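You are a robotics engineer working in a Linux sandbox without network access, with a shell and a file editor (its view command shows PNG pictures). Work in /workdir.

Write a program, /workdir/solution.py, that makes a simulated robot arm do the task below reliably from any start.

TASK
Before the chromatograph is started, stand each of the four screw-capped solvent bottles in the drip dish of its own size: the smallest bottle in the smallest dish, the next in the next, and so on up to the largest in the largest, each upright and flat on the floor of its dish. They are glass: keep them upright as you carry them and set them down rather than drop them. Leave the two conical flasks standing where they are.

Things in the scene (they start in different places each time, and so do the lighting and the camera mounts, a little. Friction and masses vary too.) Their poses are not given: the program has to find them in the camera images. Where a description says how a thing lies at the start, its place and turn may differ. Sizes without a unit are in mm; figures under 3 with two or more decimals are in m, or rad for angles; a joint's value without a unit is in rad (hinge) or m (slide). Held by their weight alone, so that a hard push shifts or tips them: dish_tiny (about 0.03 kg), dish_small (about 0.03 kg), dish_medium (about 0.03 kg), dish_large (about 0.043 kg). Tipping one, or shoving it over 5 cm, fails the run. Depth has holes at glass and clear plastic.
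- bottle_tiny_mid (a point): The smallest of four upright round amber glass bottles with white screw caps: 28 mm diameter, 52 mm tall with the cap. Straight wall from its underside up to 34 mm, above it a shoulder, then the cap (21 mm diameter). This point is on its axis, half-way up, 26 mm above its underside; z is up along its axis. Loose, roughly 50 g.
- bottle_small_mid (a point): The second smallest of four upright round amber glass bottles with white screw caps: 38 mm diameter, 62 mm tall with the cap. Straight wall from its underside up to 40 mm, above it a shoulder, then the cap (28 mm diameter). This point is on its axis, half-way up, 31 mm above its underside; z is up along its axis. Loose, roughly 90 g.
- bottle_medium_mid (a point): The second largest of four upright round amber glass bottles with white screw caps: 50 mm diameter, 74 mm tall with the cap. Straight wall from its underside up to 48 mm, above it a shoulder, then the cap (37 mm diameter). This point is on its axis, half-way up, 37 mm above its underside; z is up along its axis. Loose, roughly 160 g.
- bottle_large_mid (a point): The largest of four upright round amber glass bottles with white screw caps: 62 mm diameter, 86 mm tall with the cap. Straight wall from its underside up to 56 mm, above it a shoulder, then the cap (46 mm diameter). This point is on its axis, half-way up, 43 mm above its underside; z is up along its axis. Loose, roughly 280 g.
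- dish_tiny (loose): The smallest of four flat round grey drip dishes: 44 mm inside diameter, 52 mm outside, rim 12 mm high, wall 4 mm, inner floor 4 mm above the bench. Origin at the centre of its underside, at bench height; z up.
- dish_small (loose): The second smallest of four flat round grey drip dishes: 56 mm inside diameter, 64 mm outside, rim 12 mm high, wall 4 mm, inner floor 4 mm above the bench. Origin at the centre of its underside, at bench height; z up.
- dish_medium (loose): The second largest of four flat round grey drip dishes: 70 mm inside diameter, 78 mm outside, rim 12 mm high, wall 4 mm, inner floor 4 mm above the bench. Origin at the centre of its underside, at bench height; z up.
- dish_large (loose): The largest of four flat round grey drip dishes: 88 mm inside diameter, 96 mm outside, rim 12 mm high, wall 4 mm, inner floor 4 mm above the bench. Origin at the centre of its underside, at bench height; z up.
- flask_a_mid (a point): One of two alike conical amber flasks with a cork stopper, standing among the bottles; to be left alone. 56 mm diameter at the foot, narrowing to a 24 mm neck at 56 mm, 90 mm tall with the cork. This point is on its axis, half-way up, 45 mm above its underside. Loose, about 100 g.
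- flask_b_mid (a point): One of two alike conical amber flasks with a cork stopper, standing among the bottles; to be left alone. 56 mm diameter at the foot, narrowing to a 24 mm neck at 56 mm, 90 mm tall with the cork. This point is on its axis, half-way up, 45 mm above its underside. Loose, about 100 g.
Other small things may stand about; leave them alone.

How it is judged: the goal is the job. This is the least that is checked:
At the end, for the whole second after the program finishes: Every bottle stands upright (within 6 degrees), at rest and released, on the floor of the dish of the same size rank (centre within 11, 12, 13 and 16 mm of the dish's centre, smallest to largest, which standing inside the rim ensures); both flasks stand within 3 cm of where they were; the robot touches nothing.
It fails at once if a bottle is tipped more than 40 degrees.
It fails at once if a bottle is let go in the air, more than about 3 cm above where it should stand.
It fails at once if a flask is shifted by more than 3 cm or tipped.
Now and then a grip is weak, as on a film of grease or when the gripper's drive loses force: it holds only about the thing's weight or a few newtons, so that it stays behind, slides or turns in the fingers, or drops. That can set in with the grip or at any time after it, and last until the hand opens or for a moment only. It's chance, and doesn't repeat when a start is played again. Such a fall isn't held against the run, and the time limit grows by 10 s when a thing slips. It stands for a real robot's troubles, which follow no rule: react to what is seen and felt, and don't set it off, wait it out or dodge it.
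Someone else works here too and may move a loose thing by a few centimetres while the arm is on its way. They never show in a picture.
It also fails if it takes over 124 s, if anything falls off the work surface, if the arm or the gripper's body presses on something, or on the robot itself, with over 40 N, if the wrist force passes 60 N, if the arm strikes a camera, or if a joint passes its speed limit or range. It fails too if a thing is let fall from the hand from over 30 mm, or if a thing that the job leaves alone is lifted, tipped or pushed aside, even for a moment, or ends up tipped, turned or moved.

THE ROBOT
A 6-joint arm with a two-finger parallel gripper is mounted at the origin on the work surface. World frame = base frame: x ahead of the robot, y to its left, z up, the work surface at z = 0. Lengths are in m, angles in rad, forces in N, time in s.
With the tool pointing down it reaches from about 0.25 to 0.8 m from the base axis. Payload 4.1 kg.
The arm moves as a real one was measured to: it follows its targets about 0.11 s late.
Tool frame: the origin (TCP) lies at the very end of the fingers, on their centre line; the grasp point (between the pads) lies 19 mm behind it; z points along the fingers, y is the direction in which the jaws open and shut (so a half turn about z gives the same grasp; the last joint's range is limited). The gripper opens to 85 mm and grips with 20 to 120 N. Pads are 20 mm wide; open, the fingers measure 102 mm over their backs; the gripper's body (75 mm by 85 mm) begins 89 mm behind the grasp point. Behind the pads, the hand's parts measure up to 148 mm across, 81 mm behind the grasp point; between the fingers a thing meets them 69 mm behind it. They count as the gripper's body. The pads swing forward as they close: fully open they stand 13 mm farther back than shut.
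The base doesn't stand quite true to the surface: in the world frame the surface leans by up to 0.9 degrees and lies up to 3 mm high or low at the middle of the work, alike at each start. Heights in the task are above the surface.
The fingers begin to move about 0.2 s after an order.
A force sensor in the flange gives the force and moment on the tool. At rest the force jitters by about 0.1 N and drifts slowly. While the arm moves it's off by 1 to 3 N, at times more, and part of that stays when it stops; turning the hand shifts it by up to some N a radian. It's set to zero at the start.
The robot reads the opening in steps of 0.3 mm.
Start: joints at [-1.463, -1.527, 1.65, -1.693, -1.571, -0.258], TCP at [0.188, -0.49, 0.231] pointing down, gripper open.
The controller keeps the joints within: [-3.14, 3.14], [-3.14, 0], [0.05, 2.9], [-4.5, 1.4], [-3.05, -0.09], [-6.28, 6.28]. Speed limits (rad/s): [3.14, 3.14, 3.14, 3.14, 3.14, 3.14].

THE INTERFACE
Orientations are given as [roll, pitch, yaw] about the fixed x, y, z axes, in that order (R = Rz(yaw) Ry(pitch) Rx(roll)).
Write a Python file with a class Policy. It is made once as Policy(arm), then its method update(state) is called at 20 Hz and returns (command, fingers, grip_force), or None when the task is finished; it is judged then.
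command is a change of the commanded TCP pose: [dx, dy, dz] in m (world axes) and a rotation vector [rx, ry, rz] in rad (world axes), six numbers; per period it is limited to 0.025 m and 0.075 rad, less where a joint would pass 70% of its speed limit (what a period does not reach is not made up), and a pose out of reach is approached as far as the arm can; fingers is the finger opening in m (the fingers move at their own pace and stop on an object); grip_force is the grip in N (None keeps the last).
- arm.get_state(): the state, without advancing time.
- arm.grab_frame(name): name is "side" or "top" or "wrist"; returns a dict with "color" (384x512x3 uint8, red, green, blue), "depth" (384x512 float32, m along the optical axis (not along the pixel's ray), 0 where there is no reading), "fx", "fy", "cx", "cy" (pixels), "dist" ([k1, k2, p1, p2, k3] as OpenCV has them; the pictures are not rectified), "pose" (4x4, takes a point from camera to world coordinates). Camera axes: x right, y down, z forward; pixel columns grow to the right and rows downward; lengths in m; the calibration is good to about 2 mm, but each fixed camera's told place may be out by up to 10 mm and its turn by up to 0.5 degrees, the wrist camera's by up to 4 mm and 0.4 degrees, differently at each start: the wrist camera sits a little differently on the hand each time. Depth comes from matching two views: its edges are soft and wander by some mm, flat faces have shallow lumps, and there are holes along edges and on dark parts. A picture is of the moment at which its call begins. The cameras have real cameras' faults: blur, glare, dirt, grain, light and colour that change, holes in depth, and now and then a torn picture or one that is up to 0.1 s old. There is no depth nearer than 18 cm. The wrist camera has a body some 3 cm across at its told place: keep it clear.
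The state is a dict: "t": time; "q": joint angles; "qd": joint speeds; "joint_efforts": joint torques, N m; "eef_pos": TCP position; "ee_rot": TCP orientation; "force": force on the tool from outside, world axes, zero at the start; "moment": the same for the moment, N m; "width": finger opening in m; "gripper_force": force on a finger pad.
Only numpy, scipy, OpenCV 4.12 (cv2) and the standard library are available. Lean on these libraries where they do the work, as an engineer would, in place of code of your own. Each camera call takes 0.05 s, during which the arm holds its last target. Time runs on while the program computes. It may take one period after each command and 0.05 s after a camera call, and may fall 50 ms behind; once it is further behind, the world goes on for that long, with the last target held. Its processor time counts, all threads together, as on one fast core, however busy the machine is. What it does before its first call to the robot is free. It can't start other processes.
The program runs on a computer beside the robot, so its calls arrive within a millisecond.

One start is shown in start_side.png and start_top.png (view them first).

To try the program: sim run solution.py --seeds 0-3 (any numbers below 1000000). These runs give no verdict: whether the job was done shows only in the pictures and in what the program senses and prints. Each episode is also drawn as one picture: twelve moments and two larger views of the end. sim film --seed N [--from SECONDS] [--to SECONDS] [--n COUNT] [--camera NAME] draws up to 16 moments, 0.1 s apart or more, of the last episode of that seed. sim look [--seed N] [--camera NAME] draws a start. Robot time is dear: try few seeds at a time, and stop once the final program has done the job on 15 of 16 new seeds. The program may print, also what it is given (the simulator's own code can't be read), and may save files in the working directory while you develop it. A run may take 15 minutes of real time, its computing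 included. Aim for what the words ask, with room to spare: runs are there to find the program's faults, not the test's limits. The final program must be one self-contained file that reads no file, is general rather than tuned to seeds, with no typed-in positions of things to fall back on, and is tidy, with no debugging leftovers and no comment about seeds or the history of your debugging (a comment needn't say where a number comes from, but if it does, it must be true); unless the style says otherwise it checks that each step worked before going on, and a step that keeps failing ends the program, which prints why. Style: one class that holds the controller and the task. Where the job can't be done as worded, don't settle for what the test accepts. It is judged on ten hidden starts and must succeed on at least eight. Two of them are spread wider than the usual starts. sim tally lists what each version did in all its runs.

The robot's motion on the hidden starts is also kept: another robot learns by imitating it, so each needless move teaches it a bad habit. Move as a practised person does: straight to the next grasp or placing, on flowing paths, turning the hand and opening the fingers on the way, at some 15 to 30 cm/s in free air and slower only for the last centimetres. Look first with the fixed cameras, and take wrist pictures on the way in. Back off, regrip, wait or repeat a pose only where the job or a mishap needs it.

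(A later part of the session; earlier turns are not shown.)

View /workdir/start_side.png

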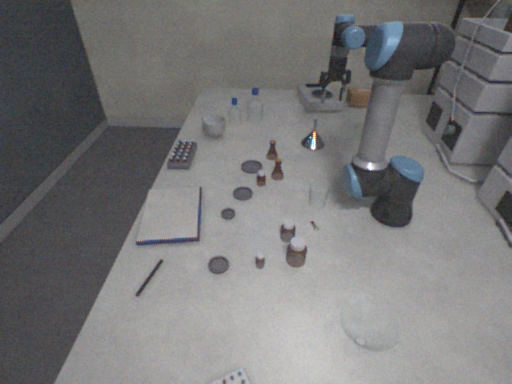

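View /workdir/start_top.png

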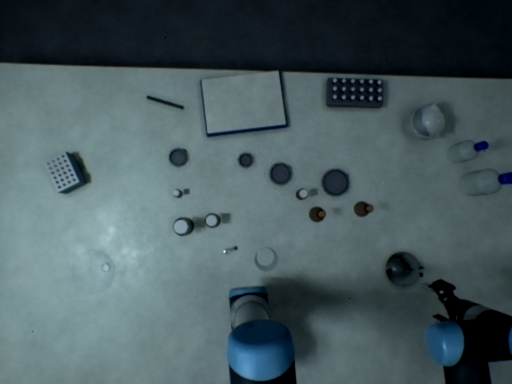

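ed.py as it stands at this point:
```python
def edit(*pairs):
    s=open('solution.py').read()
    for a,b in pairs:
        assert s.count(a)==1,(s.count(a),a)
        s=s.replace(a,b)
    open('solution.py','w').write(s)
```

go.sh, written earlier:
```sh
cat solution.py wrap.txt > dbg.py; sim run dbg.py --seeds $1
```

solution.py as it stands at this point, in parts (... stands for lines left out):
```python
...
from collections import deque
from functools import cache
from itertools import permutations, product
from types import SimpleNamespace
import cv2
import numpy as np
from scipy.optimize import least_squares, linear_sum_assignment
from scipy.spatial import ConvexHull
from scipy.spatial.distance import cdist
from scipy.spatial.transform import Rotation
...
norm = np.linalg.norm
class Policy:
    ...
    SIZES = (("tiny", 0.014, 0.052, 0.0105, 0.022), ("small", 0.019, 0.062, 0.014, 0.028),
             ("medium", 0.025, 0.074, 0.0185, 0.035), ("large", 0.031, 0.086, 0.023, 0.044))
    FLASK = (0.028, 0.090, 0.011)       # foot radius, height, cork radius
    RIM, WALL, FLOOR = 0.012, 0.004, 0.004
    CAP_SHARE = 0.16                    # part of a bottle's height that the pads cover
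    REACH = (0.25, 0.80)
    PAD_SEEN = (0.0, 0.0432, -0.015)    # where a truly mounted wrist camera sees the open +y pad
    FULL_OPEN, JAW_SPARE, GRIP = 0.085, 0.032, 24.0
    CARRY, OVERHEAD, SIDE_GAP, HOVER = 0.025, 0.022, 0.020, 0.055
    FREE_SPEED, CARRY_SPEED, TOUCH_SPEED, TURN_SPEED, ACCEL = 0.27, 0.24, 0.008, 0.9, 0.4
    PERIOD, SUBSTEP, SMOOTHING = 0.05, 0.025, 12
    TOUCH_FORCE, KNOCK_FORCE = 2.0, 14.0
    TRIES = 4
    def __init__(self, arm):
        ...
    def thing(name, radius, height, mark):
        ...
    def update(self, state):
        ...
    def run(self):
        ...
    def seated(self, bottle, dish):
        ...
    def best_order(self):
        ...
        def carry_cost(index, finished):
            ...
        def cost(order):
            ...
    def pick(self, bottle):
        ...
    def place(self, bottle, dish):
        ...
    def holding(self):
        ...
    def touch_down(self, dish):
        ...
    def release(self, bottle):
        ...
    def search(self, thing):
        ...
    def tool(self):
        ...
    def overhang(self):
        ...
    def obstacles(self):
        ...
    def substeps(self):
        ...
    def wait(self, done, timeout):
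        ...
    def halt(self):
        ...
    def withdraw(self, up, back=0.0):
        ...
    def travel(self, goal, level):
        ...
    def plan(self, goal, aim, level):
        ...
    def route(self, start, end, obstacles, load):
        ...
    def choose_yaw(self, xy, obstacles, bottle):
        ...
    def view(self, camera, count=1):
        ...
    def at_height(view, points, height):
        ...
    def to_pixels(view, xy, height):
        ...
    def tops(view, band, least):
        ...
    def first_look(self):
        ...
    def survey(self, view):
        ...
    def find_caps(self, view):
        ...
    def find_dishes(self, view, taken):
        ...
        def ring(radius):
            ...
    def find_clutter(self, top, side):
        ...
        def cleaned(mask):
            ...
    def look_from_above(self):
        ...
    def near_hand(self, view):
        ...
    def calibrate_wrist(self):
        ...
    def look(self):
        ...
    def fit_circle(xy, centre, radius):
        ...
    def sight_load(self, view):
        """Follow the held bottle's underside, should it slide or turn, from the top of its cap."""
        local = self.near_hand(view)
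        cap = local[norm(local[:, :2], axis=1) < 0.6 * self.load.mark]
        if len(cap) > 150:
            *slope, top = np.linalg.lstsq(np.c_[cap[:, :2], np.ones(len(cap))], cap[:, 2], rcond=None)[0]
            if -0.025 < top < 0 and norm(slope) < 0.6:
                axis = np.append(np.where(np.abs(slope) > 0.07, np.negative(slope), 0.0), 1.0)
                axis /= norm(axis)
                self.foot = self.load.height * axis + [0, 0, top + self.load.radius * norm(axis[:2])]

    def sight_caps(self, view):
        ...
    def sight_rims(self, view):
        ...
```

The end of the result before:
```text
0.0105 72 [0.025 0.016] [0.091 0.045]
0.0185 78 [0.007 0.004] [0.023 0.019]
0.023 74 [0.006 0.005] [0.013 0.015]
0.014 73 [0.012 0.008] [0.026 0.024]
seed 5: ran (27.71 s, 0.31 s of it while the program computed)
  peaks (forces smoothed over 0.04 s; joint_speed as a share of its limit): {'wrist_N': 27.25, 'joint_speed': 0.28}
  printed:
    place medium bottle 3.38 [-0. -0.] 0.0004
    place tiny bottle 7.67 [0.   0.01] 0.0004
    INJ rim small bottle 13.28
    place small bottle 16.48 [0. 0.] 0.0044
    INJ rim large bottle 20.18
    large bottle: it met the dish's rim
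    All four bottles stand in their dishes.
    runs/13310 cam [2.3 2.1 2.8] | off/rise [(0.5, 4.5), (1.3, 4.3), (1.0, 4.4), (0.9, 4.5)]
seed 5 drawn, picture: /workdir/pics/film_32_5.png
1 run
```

```bash
cd /workdir; python3 - <<'E'
from ed import edit
edit(("                axis = np.append(np.where(np.abs(slope) > 0.07,","                noise = 0.0012 / self.load.mark\n                axis = np.append(np.where(np.abs(slope) > noise,"))
E
sed -n 1,365p solution.py; awk 'length>115' solution.py
```

```text
"""Stand four solvent bottles in the drip dishes of their own size.

The fixed cameras give the layout, the wrist camera refines it on the way in.
Each bottle is taken by its cap, carried low and set down by touch.
"""
from collections import deque
from functools import cache
from itertools import permutations, product
from types import SimpleNamespace

import cv2
import numpy as np
from scipy.optimize import least_squares, linear_sum_assignment
from scipy.spatial import ConvexHull
from scipy.spatial.distance import cdist
from scipy.spatial.transform import Rotation

cv2.setNumThreads(1)
norm = np.linalg.norm


class Policy:
    # name, bottle radius, bottle height, cap radius, inner radius of the dish
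    SIZES = (("tiny", 0.014, 0.052, 0.0105, 0.022), ("small", 0.019, 0.062, 0.014, 0.028),
             ("medium", 0.025, 0.074, 0.0185, 0.035), ("large", 0.031, 0.086, 0.023, 0.044))
    FLASK = (0.028, 0.090, 0.011)       # foot radius, height, cork radius
    RIM, WALL, FLOOR = 0.012, 0.004, 0.004
    CAP_SHARE = 0.16                    # part of a bottle's height that the pads cover
    REACH = (0.25, 0.80)
    PAD_SEEN = (0.0, 0.0432, -0.015)    # where a truly mounted wrist camera sees the open +y pad

    FULL_OPEN, JAW_SPARE, GRIP = 0.085, 0.032, 24.0
    CARRY, OVERHEAD, SIDE_GAP, HOVER = 0.025, 0.022, 0.020, 0.055
    FREE_SPEED, CARRY_SPEED, TOUCH_SPEED, TURN_SPEED, ACCEL = 0.27, 0.24, 0.008, 0.9, 0.4
    PERIOD, SUBSTEP, SMOOTHING = 0.05, 0.025, 12
    TOUCH_FORCE, KNOCK_FORCE = 2.0, 14.0
    TRIES = 4

    def __init__(self, arm):
        self.arm = arm
        self.bottles = [self.thing(f"{n} bottle", r, h, cap) for n, r, h, cap, _ in self.SIZES]
        self.dishes = [self.thing(f"{n} dish", r + self.WALL, self.RIM, r + self.WALL / 2)
                       for n, *_, r in self.SIZES]
        self.vessels = self.bottles + [self.thing(f"flask {n}", *self.FLASK) for n in "ab"]
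        self.things = self.vessels + self.dishes
        self.clutter = np.empty((0, 4))                 # rows of x, y, radius, height
        self.rays = {}
        self.wrist_error = np.zeros(3)                  # in tool axes
        self.top_shift = np.zeros(2)                    # from the top camera's xy to the wrist's
        self.last_look = -1.0
        self.load = None                                # the bottle in the hand
        self.foot = np.zeros(3)                         # its underside, in tool axes

        self.state = arm.get_state()
        self.target = np.append(self.state["eef_pos"], self.state["ee_rot"][2])   # x, y, z, yaw
        self.guide = deque([self.target] * self.SMOOTHING, self.SMOOTHING)
        self.owed = 0                                   # substeps lost to taking pictures
        self.opening = self.gripped_width = self.FULL_OPEN
        self.task = self.run()

    @staticmethod
    def thing(name, radius, height, mark):
        """A round thing. `mark` is the radius of what depth shows of it (cap, cork or rim),
        `pos` the centre of its underside and `rise` that point's height over the bench."""
        return SimpleNamespace(name=name, radius=radius, height=height, mark=mark, pos=np.zeros(3),
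                               rise=0.0, lean=np.zeros(2), top_xy=None, sighting=None, seen=-np.inf)

    def update(self, state):
        """Run the task for one period. It leads a guide point; the hand follows the guide's
        moving average, which rounds all corners, starts and stops."""
        self.state = state
        try:
            next(self.task)
        except StopIteration:
            return None
        except RuntimeError as error:
            print(f"Stopped: {error}")
            return None
        step = np.mean(self.guide, axis=0) - self.target
        step /= max(1.0, norm(step[:3]) / 0.024, abs(step[3]) / 0.072)
        self.target = self.target + step
        return [*step[:3], 0.0, 0.0, step[3]], self.opening, self.GRIP

    # ------------------------------------------------------------------ task

    def run(self):
        self.calibrate_wrist()
        self.first_look()
        jobs = self.best_order()
        tries = dict.fromkeys((bottle.name for bottle in self.bottles), 0)
        while todo := [job for job in jobs if not self.seated(*job)]:
            bottle, dish = todo[0]
            tries[bottle.name] += 1
            if tries[bottle.name] > self.TRIES:
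                raise RuntimeError(f"the {bottle.name} is not in its dish after {self.TRIES} tries")
            trouble = (yield from self.pick(bottle)) or (yield from self.place(bottle, dish))
            if trouble:
                print(f"{bottle.name}: {trouble}")
                if self.seated(bottle, dish):
                    yield from self.search(bottle)
            elif all(self.seated(*job) for job in jobs):
                yield from self.withdraw(0.07)
        print("All four bottles stand in their dishes.")

    def seated(self, bottle, dish):
        play = dish.radius - self.WALL - bottle.radius
        on_rim = norm(bottle.lean) > 0.08 and bottle.rise > self.FLOOR + 0.002
        return norm((bottle.pos - dish.pos)[:2]) < play + 0.001 and not on_rim

    def best_order(self):
        """The bottle and dish pairs, in the order with the shortest and lowest paths."""
        jobs = list(zip(self.bottles, self.dishes))

        @cache
        def carry_cost(index, finished):
            obstacles = self.obstacles()
            for other in finished:
                obstacles[other, :2] = self.dishes[other].pos[:2]
            bottle, dish = jobs[index]
            return self.route(bottle.pos[:2], dish.pos[:2], np.delete(obstacles, index, axis=0), bottle)[0]

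        def cost(order):
            starts = [self.target] + [self.dishes[index].pos for index in order]
            return sum(norm(starts[n][:2] - self.bottles[index].pos[:2]) + carry_cost(index, frozenset(order[:n]))
                       for n, index in enumerate(order))
        return [jobs[index] for index in min(permutations(range(len(jobs))), key=cost)]

    def pick(self, bottle):
        """Grip the bottle's cap. Returns what went wrong, or None."""
        cap = 2 * bottle.mark
        pad_retreat = 0.013 * (cap / self.FULL_OPEN) ** 2.5
        trouble = yield from self.travel(bottle, (1 - self.CAP_SHARE) * bottle.height - pad_retreat)
        if trouble:
            yield from self.search(bottle)
            return trouble
        self.opening = 0.0
        yield
        self.look_from_above()
        yield from self.wait(lambda: self.state["gripper_force"] > 0.6 * self.GRIP
                             or self.state["width"] < cap - 0.007, 1.0)
        self.gripped_width = min(self.state["width"], cap - 0.002)
        if abs(self.state["width"] - cap) > 0.007:
            trouble = "the fingers did not close on the cap"
        elif self.state["gripper_force"] < 0.5 * self.GRIP:
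            trouble = "the grip is weak"
        if trouble:
            yield from self.release(bottle)
        return trouble

    def place(self, bottle, dish):
        """Carry the gripped bottle to its dish and let go. Returns what went wrong, or None."""
        self.load, self.foot = bottle, np.array([0.0, 0.0, self.target[2] - bottle.pos[2]])
        for _ in range(self.TRIES):
            trouble = (yield from self.travel(dish, self.FLOOR + 0.002)) or (yield from self.touch_down(dish))
            if not trouble or not self.holding():
                break
            print(f"{bottle.name}: {trouble}")
            yield from self.search(dish)
        else:
            raise RuntimeError(f"cannot set the {bottle.name} down: {trouble}")
        self.load = None
        bottle.lean, bottle.top_xy, bottle.sighting = np.zeros(2), None, None
        if trouble:
            self.opening = 2 * bottle.mark + self.JAW_SPARE
            return trouble
        bottle.pos, bottle.rise = self.state["eef_pos"] + self.tool().apply(self.foot), self.FLOOR
        yield from self.release(bottle)
        return None

    def holding(self):
        return self.state["width"] > self.gripped_width - 0.003

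    def touch_down(self, dish):
        """Sink until the dish takes the load."""
        floor = dish.pos[2] + self.FLOOR + self.foot[2]
        forces = deque([self.state["force"][2]], 8)
        while self.target[2] > floor - 0.006:
            if not self.holding():
                return "it slipped out of the fingers"
            above = self.state["eef_pos"][2] - floor
            if self.state["force"][2] - min(forces) > self.TOUCH_FORCE * (1 if above < 0.0015 else 2.5):
                self.halt()
                return "it met the dish's rim" if above > 0.005 else None
            forces.append(self.state["force"][2])
            for _ in self.substeps():
                self.guide.append(self.guide[-1] - [0, 0, self.TOUCH_SPEED * self.SUBSTEP, 0])
            yield
        return "the dish's floor was not felt"

    def release(self, bottle):
        self.opening = 2 * bottle.mark + self.JAW_SPARE
        yield
        self.look_from_above()
        yield from self.wait(lambda: self.state["width"] > 2 * bottle.mark + 0.005, 2.0)
        if self.state["width"] < 2 * bottle.mark + 0.005:
            raise RuntimeError("the fingers do not open")

    def search(self, thing):
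        """Back off until the wrist camera, or failing that a fixed one, shows the thing."""
        for up in (0.09, 0.04):
            since = self.state["t"]
            yield from self.withdraw(up, 0.04)
            if thing.seen > since:
                return
        for camera in ("top", "side"):
            found = self.survey(self.view(camera, 3))
            if thing.name in found:
                thing.pos[:2] = thing.top_xy = found[thing.name]
                return
        raise RuntimeError(f"the {thing.name} is nowhere to be seen standing")

    # ---------------------------------------------------------------- motion

    def tool(self):
        return Rotation.from_euler("xyz", self.state["ee_rot"])

    def overhang(self):
        """From the TCP to the lowest point that moves with the hand."""
        return self.tool().apply(self.foot) if self.load else np.zeros(3)

    def obstacles(self):
        vessels = [[*v.pos[:2], v.radius, v.height + v.rise] for v in self.vessels if v is not self.load]
        return np.vstack([vessels, self.clutter])

    def substeps(self):
        """The guide's steps for this period; time spent on a picture is made up little by little."""
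        extra = min(self.owed, 1)
        self.owed -= extra
        return range(round(self.PERIOD / self.SUBSTEP) + extra)

    def wait(self, done, timeout):
        """Rest the guide until done() or the timeout."""
        end = self.state["t"] + timeout
        while not done() and self.state["t"] < end:
            self.guide.extend([self.guide[-1]] * len(self.substeps()))
            yield

    def halt(self):
        self.guide.extend([np.append(self.state["eef_pos"], self.target[3])] * self.SMOOTHING)

    def withdraw(self, up, back=0.0):
        """Rise, then draw back so that the wrist camera comes over the spot, looking all the way."""
        start = self.guide[-1]
        behind = -back * np.array([np.cos(start[3]), np.sin(start[3])])
        share = 0.0
        while share < 1.8:
            self.look()
            for _ in self.substeps():
                share += 0.16 * self.SUBSTEP / (up + back)
                part = min(share, 1.0)
                self.guide.append(start + [*(behind * part ** 4), up * part, 0.0])
            yield

    def travel(self, goal, level):
        """Bring the fingertips, or the underside of the load, to `level` over the goal's underside,
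        following what the wrist camera shows. Returns what went wrong, or None."""
        load = self.load
        gate = goal.height + 0.011
        begun, start_z = self.state["t"], self.target[2]
        forces, widths = deque([self.state["force"]], 12), deque(maxlen=6)
        planned, waited, entered = None, 0.0, False
        while True:
            widths.append(self.state["width"])
            arriving = norm(self.state["eef_pos"][:2] - goal.pos[:2]) < 0.16
            leaving = not load and 0.25 < self.state["t"] - begun < 0.7
            sliding = load and np.ptp(widths) > 0.0006
            if arriving or leaving or sliding:
                self.look()
            layout = np.array([thing.pos for thing in self.things if thing is not load])
            aim = goal.pos - self.overhang()
            if planned is None or norm(layout - planned, axis=1).max() > 0.016:
                planned, planned_aim, done = layout, aim, 0.0
                along, path, speed = self.plan(goal, aim, level)

            if load and not self.holding():
                return "it slipped out of the fingers"
            if load and self.state["gripper_force"] > 0.5:
                load.pos[:2] = self.state["eef_pos"][:2]
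            if self.state["t"] - begun > 0.5 and \
                    norm(self.state["force"] - np.median(forces, axis=0)) > self.KNOCK_FORCE:
                self.halt()
                return "the hand met something"
            forces.append(self.state["force"])
            if not load and (abs(self.target[2] - start_z) > 0.02 or self.state["t"] - begun > 0.4):
                self.opening = 2 * goal.mark + self.JAW_SPARE

            # The last centimetres are entered only on a fresh sight of the goal.
            end = along[-1]
            ready = goal.seen >= self.last_look and self.state["width"] > self.opening - 0.02
            entered = done > end - gate + level and \
                (entered or ready and self.state["eef_pos"][2] < aim[2] + gate)
            if not (ready or entered):
                end -= gate - level
                waited += self.PERIOD * (done >= end)
                if waited > 0.6:
                    return f"the {goal.name} is not where it was"
            for _ in self.substeps():
                done = min(end, done + np.interp(done, along, speed) * self.SUBSTEP)
                *pose, progress = (np.interp(done, along, column) for column in path.T)
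                self.guide.append(pose + progress * np.append(aim - planned_aim, 0.0))
            yield
            if done >= along[-1] and (load or norm((self.target - self.guide[-1])[:3]) < 0.005):
                return None

    def plan(self, goal, aim, level):
        """A TCP path up, across and down to `level` over `aim`: distances along it, rows of
        (x, y, z, yaw, share of the way across), and speeds."""
        start, load, obstacles = self.guide[-1], self.load, self.obstacles()
        _, xy, floor = self.route(start[:2], aim[:2], obstacles, load)
        floor += aim[2]
        if load:
            floor[0] = max(floor[0], load.pos[2] + self.foot[2] + self.CARRY)
        elif norm(start[:2] - goal.pos[:2]) < 0.005:
            floor[:] = goal.pos[2] + goal.height + self.OVERHEAD
        else:
            floor[-1] = max(floor[-1], goal.pos[2] + goal.height + self.HOVER)
        floor[0] = max(floor[0], start[2] + 1e-4)

        # The heights follow a string pulled taut over the floor.
        share = np.linspace(0, 1, len(xy))
        outline = np.vstack([np.c_[share, floor], [[0, -1], [1, -1]]])
        corners = sorted(i for i in ConvexHull(outline).vertices if i < len(xy))
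        z = np.interp(share, share[corners], floor[corners])

        as_high = obstacles[:, 3] > aim[2] - goal.pos[2] + level - 0.01
        yaw = self.choose_yaw(aim[:2], obstacles[as_high], load or goal)
        path = np.vstack([[*start, 0], np.c_[xy, z, start[3] + (yaw - start[3]) * share, share],
                          [*aim[:2], aim[2] + level, yaw, 1]])
        top_speed = self.FREE_SPEED
        if load:    # narrow bottles topple more easily, so they travel more slowly
            top_speed = self.CARRY_SPEED * np.sqrt(load.radius / self.bottles[-1].radius)
        legs = np.diff(path, axis=0)
        along = np.append(0, np.cumsum(np.maximum(norm(legs[:, :3], axis=1),
                                                  abs(legs[:, 3]) * top_speed / self.TURN_SPEED)))
        even = np.linspace(0, along[-1], 200)
        path = np.column_stack([np.interp(even, along, column) for column in path.T])
        entry = max(0.06 if load else 0.12, norm((start - self.guide[-2])[:3]) / self.SUBSTEP)
        arrival, braking = (0.02, self.ACCEL / 2) if load else (0.06, self.ACCEL)
        speed = np.sqrt(np.minimum(entry ** 2 + 2 * self.ACCEL * even,
                                   arrival ** 2 + 2 * braking * even[::-1]))
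        return even, path, np.minimum(speed, top_speed)

    def route(self, start, end, obstacles, load):
        """The cheapest of a fan of gentle curves that go round things or over them: its cost,
        its points, and the least height over the bench at each."""
        radius, lowest = (load.mark + 0.014, self.CARRY) if load else (0.055, self.FLASK[1] + self.OVERHEAD)
        u = np.linspace(0, 1, 40)[:, None]
        line = start + (end - start) * u
        obstacles = obstacles[cdist(obstacles[:, :2], line).min(axis=1) < 0.22]
        length = norm(end - start)
        across = np.array([start[1] - end[1], end[0] - start[0]]) / max(length, 0.25)
        dishes = np.array([[*dish.pos[:2], dish.radius] for dish in self.dishes])
        routes = []
        for a, b in product((0, -0.03, 0.03, -0.07, 0.07, -0.12, 0.12, -0.18, 0.18), repeat=2):
            xy = line + 3 * u * (1 - u) * (a * (1 - u) + b * u) * across
            gap = cdist(xy, obstacles[:, :2]) - obstacles[:, 2] - radius
            # Things close to either end are passed at the distance that they have there.
            wanted = np.clip(gap[[0, -1]].min(axis=0) - 0.002, -0.008, self.SIDE_GAP)
            floor = np.max((gap < wanted) * (obstacles[:, 3] + self.OVERHEAD), axis=1, initial=lowest)
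            over_dish = (cdist(xy, dishes[:, :2]) < dishes[:, 2] + 0.02).any(axis=1)
            cost = norm(np.diff(xy, axis=0), axis=1).sum() + 2.5 * floor.max()
            if load:
                cost += 0.3 * length * over_dish.mean()
            routes.append((cost, xy, floor))
        return min(routes, key=lambda route: route[0])
```

```bash
cd /workdir; python3 - <<'E'
from ed import edit
s=open('solution.py').read()
def between(a,b): return s[s.index(a):s.index(b)]
edit((between("    FULL_OPEN, JAW","    TRIES = 4"),'''    FULL_OPEN = 0.085
    JAW_SPARE = 0.032                   # how much wider than the cap the fingers open
    GRIP, TOUCH_FORCE, KNOCK_FORCE = 24.0, 2.0, 14.0
    CARRY = 0.025                       # a carried bottle's height over the open bench
    HOVER = 0.055                       # height over a cap from which the hand comes straight down
    OVERHEAD, SIDE_GAP = 0.022, 0.020   # room left over and beside other things
    FREE_SPEED, CARRY_SPEED, TOUCH_SPEED = 0.27, 0.24, 0.008
    TURN_SPEED, ACCEL = 0.9, 0.4
    PERIOD, SUBSTEP = 0.05, 0.025
    SMOOTHING = 12                      # substeps in the moving average
'''),
('''        return "the dish's floor was not felt"
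''','''        # In a weak grip the floor pushes the bottle up between the fingers with hardly any force.
        hang = self.foot[2]
        self.look()
        self.halt()
        return None if self.foot[2] < hang - 0.002 else "the dish's floor was not felt"
'''),
('''            if load:
                cost += 0.3''','''            reach = norm(xy, axis=1)
            cost += 10 * abs(reach - reach.clip(self.REACH[0] + 0.04, self.REACH[1] - 0.04)).max()
            if load:
                cost += 0.3'''))
E
sim run solution.py --seeds 100-107
```

```text
seed 100: ran (25.36 s, 0.21 s of it while the program computed)
  peaks (forces smoothed over 0.04 s; joint_speed as a share of its limit): {'wrist_N': 7.33, 'joint_speed': 0.26}
  printed:
    All four bottles stand in their dishes.
seed 101: ran (25.5 s, 0.2 s of it while the program computed)
  peaks (forces smoothed over 0.04 s; joint_speed as a share of its limit): {'wrist_N': 8.7, 'joint_speed': 0.28}
  printed:
    All four bottles stand in their dishes.
seed 102: ran (24.57 s, 0.17 s of it while the program computed)
  peaks (forces smoothed over 0.04 s; joint_speed as a share of its limit): {'wrist_N': 8.56, 'joint_speed': 0.27}; upsets: ['bottle_tiny was moved 26 mm at 9.1 s']
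  printed:
    All four bottles stand in their dishes.
seed 103: ran (25.77 s, 0.17 s of it while the program computed)
  peaks (forces smoothed over 0.04 s; joint_speed as a share of its limit): {'wrist_N': 7.52, 'joint_speed': 0.31}; upsets: ['bottle_tiny was moved 18 mm at 5.7 s']
  printed:
    All four bottles stand in their dishes.
seed 104: ran (25.66 s, 0.21 s of it while the program computed)
  peaks (forces smoothed over 0.04 s; joint_speed as a share of its limit): {'wrist_N': 7.97, 'joint_speed': 0.3}
  printed:
    All four bottles stand in their dishes.
seed 105: ran (26.32 s, 0.17 s of it while the program computed)
  peaks (forces smoothed over 0.04 s; joint_speed as a share of its limit): {'wrist_N': 7.73, 'joint_speed': 0.29}; upsets: ['bottle_tiny was moved 29 mm at 1.5 s']
  printed:
    All four bottles stand in their dishes.
seed 106: ran (26.96 s, 0.21 s of it while the program computed)
  peaks (forces smoothed over 0.04 s; joint_speed as a share of its limit): {'wrist_N': 6.85, 'joint_speed': 0.31}
  printed:
    All four bottles stand in their dishes.
seed 107: ran (23.24 s, 0.19 s of it while the program computed)
  peaks (forces smoothed over 0.04 s; joint_speed as a share of its limit): {'wrist_N': 8.22, 'joint_speed': 0.19}
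  printed:
    All four bottles stand in their dishes.
seed 100 drawn, picture: /workdir/pics/film_40_100.png
seed 101 drawn, picture: /workdir/pics/film_40_101.png
seed 102 drawn, picture: /workdir/pics/film_40_102.png
seed 103 drawn, picture: /workdir/pics/film_40_103.png
seed 104 drawn, picture: /workdir/pics/film_40_104.png
seed 105 drawn, picture: /workdir/pics/film_40_105.png
seed 106 drawn, picture: /workdir/pics/film_40_106.png
seed 107 drawn, picture: /workdir/pics/film_40_107.png
8 run
```

```bash
cd /workdir; sim run solution.py --seeds 108-115 | grep -v drawn; cat > ends.py <<'E'
import cv2,glob,numpy as np,sys
for name,a in (('m.png',100),('m2.png',108)):
    r=[]
    for s in range(a,a+8):
        im=cv2.imread(sorted(glob.glob(f'pics/film_*_{s}.png'))[-1])[675:]
        t=np.hstack([im[:360,170:470],cv2.resize(im[130:310,720:1080],None,fx=2,fy=2,interpolation=cv2.INTER_CUBIC)]); cv2.putText(t,str(s),(5,25),0,.8,(0,255,255),2); r.append(t)
    cv2.imwrite(name,np.vstack([np.hstack(r[i:i+2]) for i in range(0,8,2)]))
E
python3 ends.py
```

View /workdir/m.png

View /workdir/m2.png

```text
seed 108: ran (26.39 s, 0.19 s of it while the program computed)
  peaks (forces smoothed over 0.04 s; joint_speed as a share of its limit): {'wrist_N': 7.31, 'joint_speed': 0.3}; upsets: ['bottle_tiny was moved 27 mm at 6.7 s']
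  printed:
    All four bottles stand in their dishes.
seed 109: ran (26.78 s, 0.18 s of it while the program computed)
  peaks (forces smoothed over 0.04 s; joint_speed as a share of its limit): {'wrist_N': 7.27, 'joint_speed': 0.22}
  printed:
    All four bottles stand in their dishes.
seed 110: ran (28.31 s, 0.21 s of it while the program computed)
  peaks (forces smoothed over 0.04 s; joint_speed as a share of its limit): {'wrist_N': 7.38, 'joint_speed': 0.25}
  printed:
    All four bottles stand in their dishes.
seed 111: ran (26.77 s, 0.17 s of it while the program computed)
  peaks (forces smoothed over 0.04 s; joint_speed as a share of its limit): {'wrist_N': 7.26, 'joint_speed': 0.26}
  printed:
    All four bottles stand in their dishes.
seed 112: ran (24.17 s, 0.17 s of it while the program computed)
  peaks (forces smoothed over 0.04 s; joint_speed as a share of its limit): {'wrist_N': 8.01, 'joint_speed': 0.24}
  printed:
    All four bottles stand in their dishes.
seed 113: ran (22.3 s, 0.2 s of it while the program computed)
  peaks (forces smoothed over 0.04 s; joint_speed as a share of its limit): {'wrist_N': 7.53, 'joint_speed': 0.27}
  printed:
    All four bottles stand in their dishes.
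seed 114: ran (27.37 s, 0.22 s of it while the program computed)
  peaks (forces smoothed over 0.04 s; joint_speed as a share of its limit): {'wrist_N': 6.87, 'joint_speed': 0.29}
  printed:
    All four bottles stand in their dishes.
seed 115: ran (25.91 s, 0.16 s of it while the program computed)
  peaks (forces smoothed over 0.04 s; joint_speed as a share of its limit): {'wrist_N': 9.61, 'joint_speed': 0.25}
  printed:
    All four bottles stand in their dishes.
8 run
```

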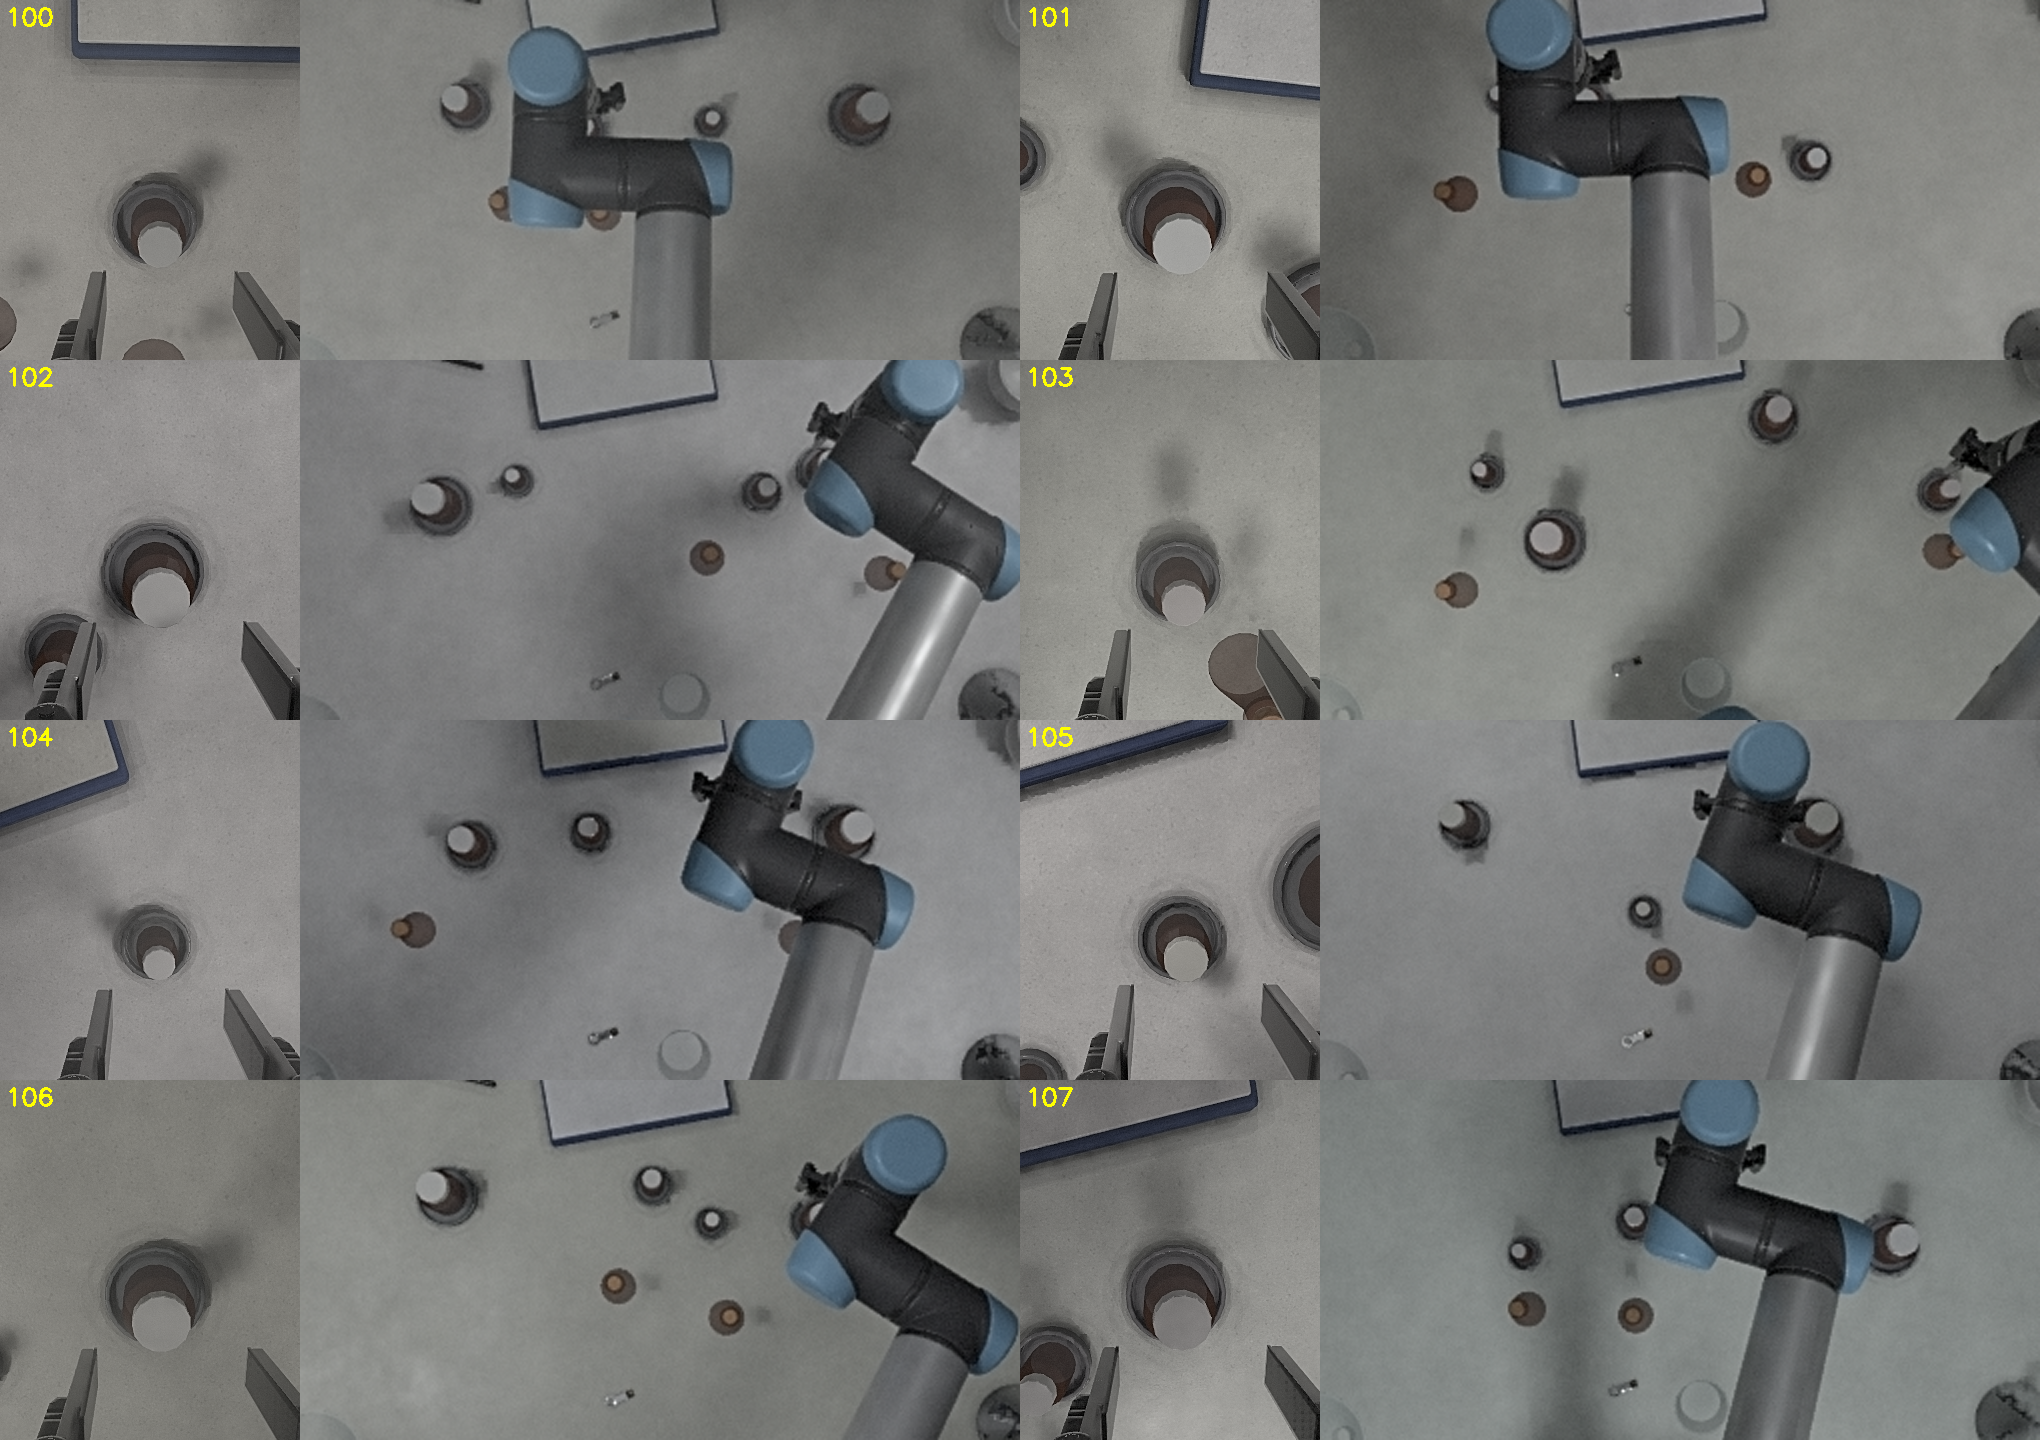

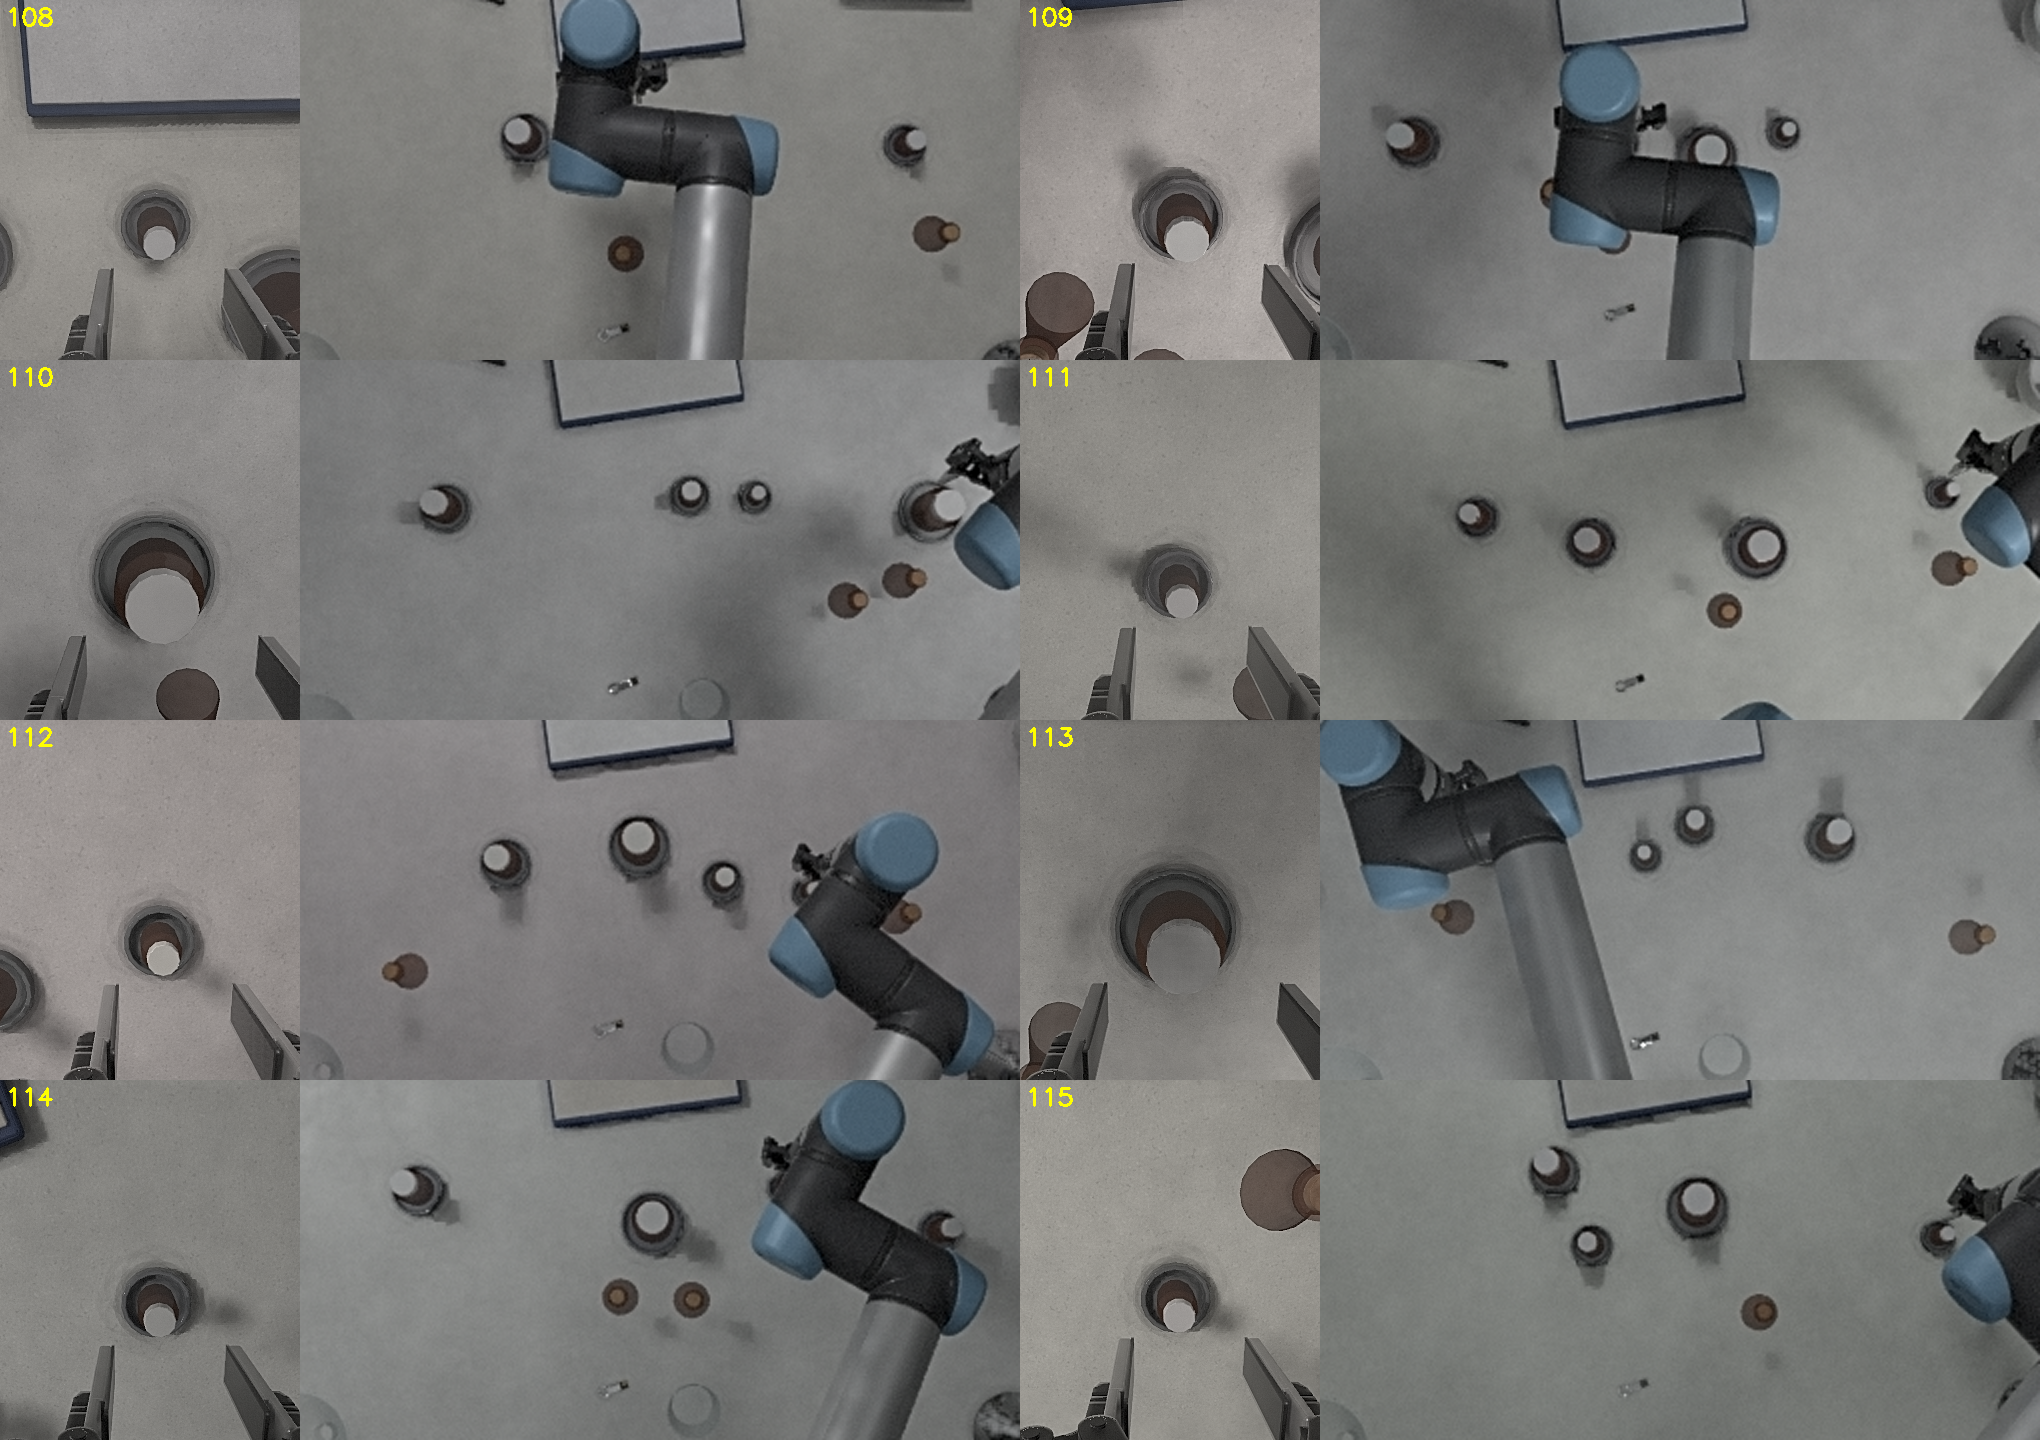

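```bash
cd /workdir; sim tally; rm -rf runs data __pycache__ dbg.py inj.* wrap.txt go.sh probe*.py off*.py v.py ed.py ev.py fr.py held.py lg.py pl.py sl.py ends.py util.py m.png m2.png; grep -niE "seed|debug|open\(" solution.py; wc -l solution.py; ls
```

```text
version 1, probe.py: 2 runs, on seeds 8-9; peak wrist force 2 N, highest fall 0 mm, largest shift of a thing to be left alone 0 mm
version 2, probe2.py: 10 runs, on seeds 0-7,10-11; peak wrist force 0 N, highest fall 0 mm, largest shift of a thing to be left alone 0 mm
version 3, dbg.py: 1 runs, on seeds 0; peak wrist force 19 N, highest fall 0 mm, largest shift of a thing to be left alone 0 mm
version 4, dbg.py: 1 runs, on seeds 1; peak wrist force 19 N, highest fall 0 mm, largest shift of a thing to be left alone 0 mm
version 5, dbg.py: 12 runs, on seeds 2-13; peak wrist force 19 N, highest fall 0 mm, largest shift of a thing to be left alone 0 mm
version 6, inj.py: 3 runs, on seeds 5-7; peak wrist force 7 N, highest fall 12 mm, largest shift of a thing to be left alone 0 mm
version 7, inj.py: 2 runs, on seeds 5-6; peak wrist force 12 N, highest fall 4 mm, largest shift of a thing to be left alone 0 mm
version 8, inj.py: 1 runs, on seeds 5; peak wrist force 27 N, highest fall 0 mm, largest shift of a thing to be left alone 0 mm
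version 9, solution.py as it stands: 16 runs, on seeds 100-115; peak wrist force 10 N, highest fall 0 mm, largest shift of a thing to be left alone 0 mm
673 solution.py
pics
solution.py
start_side.png
start_top.png
```

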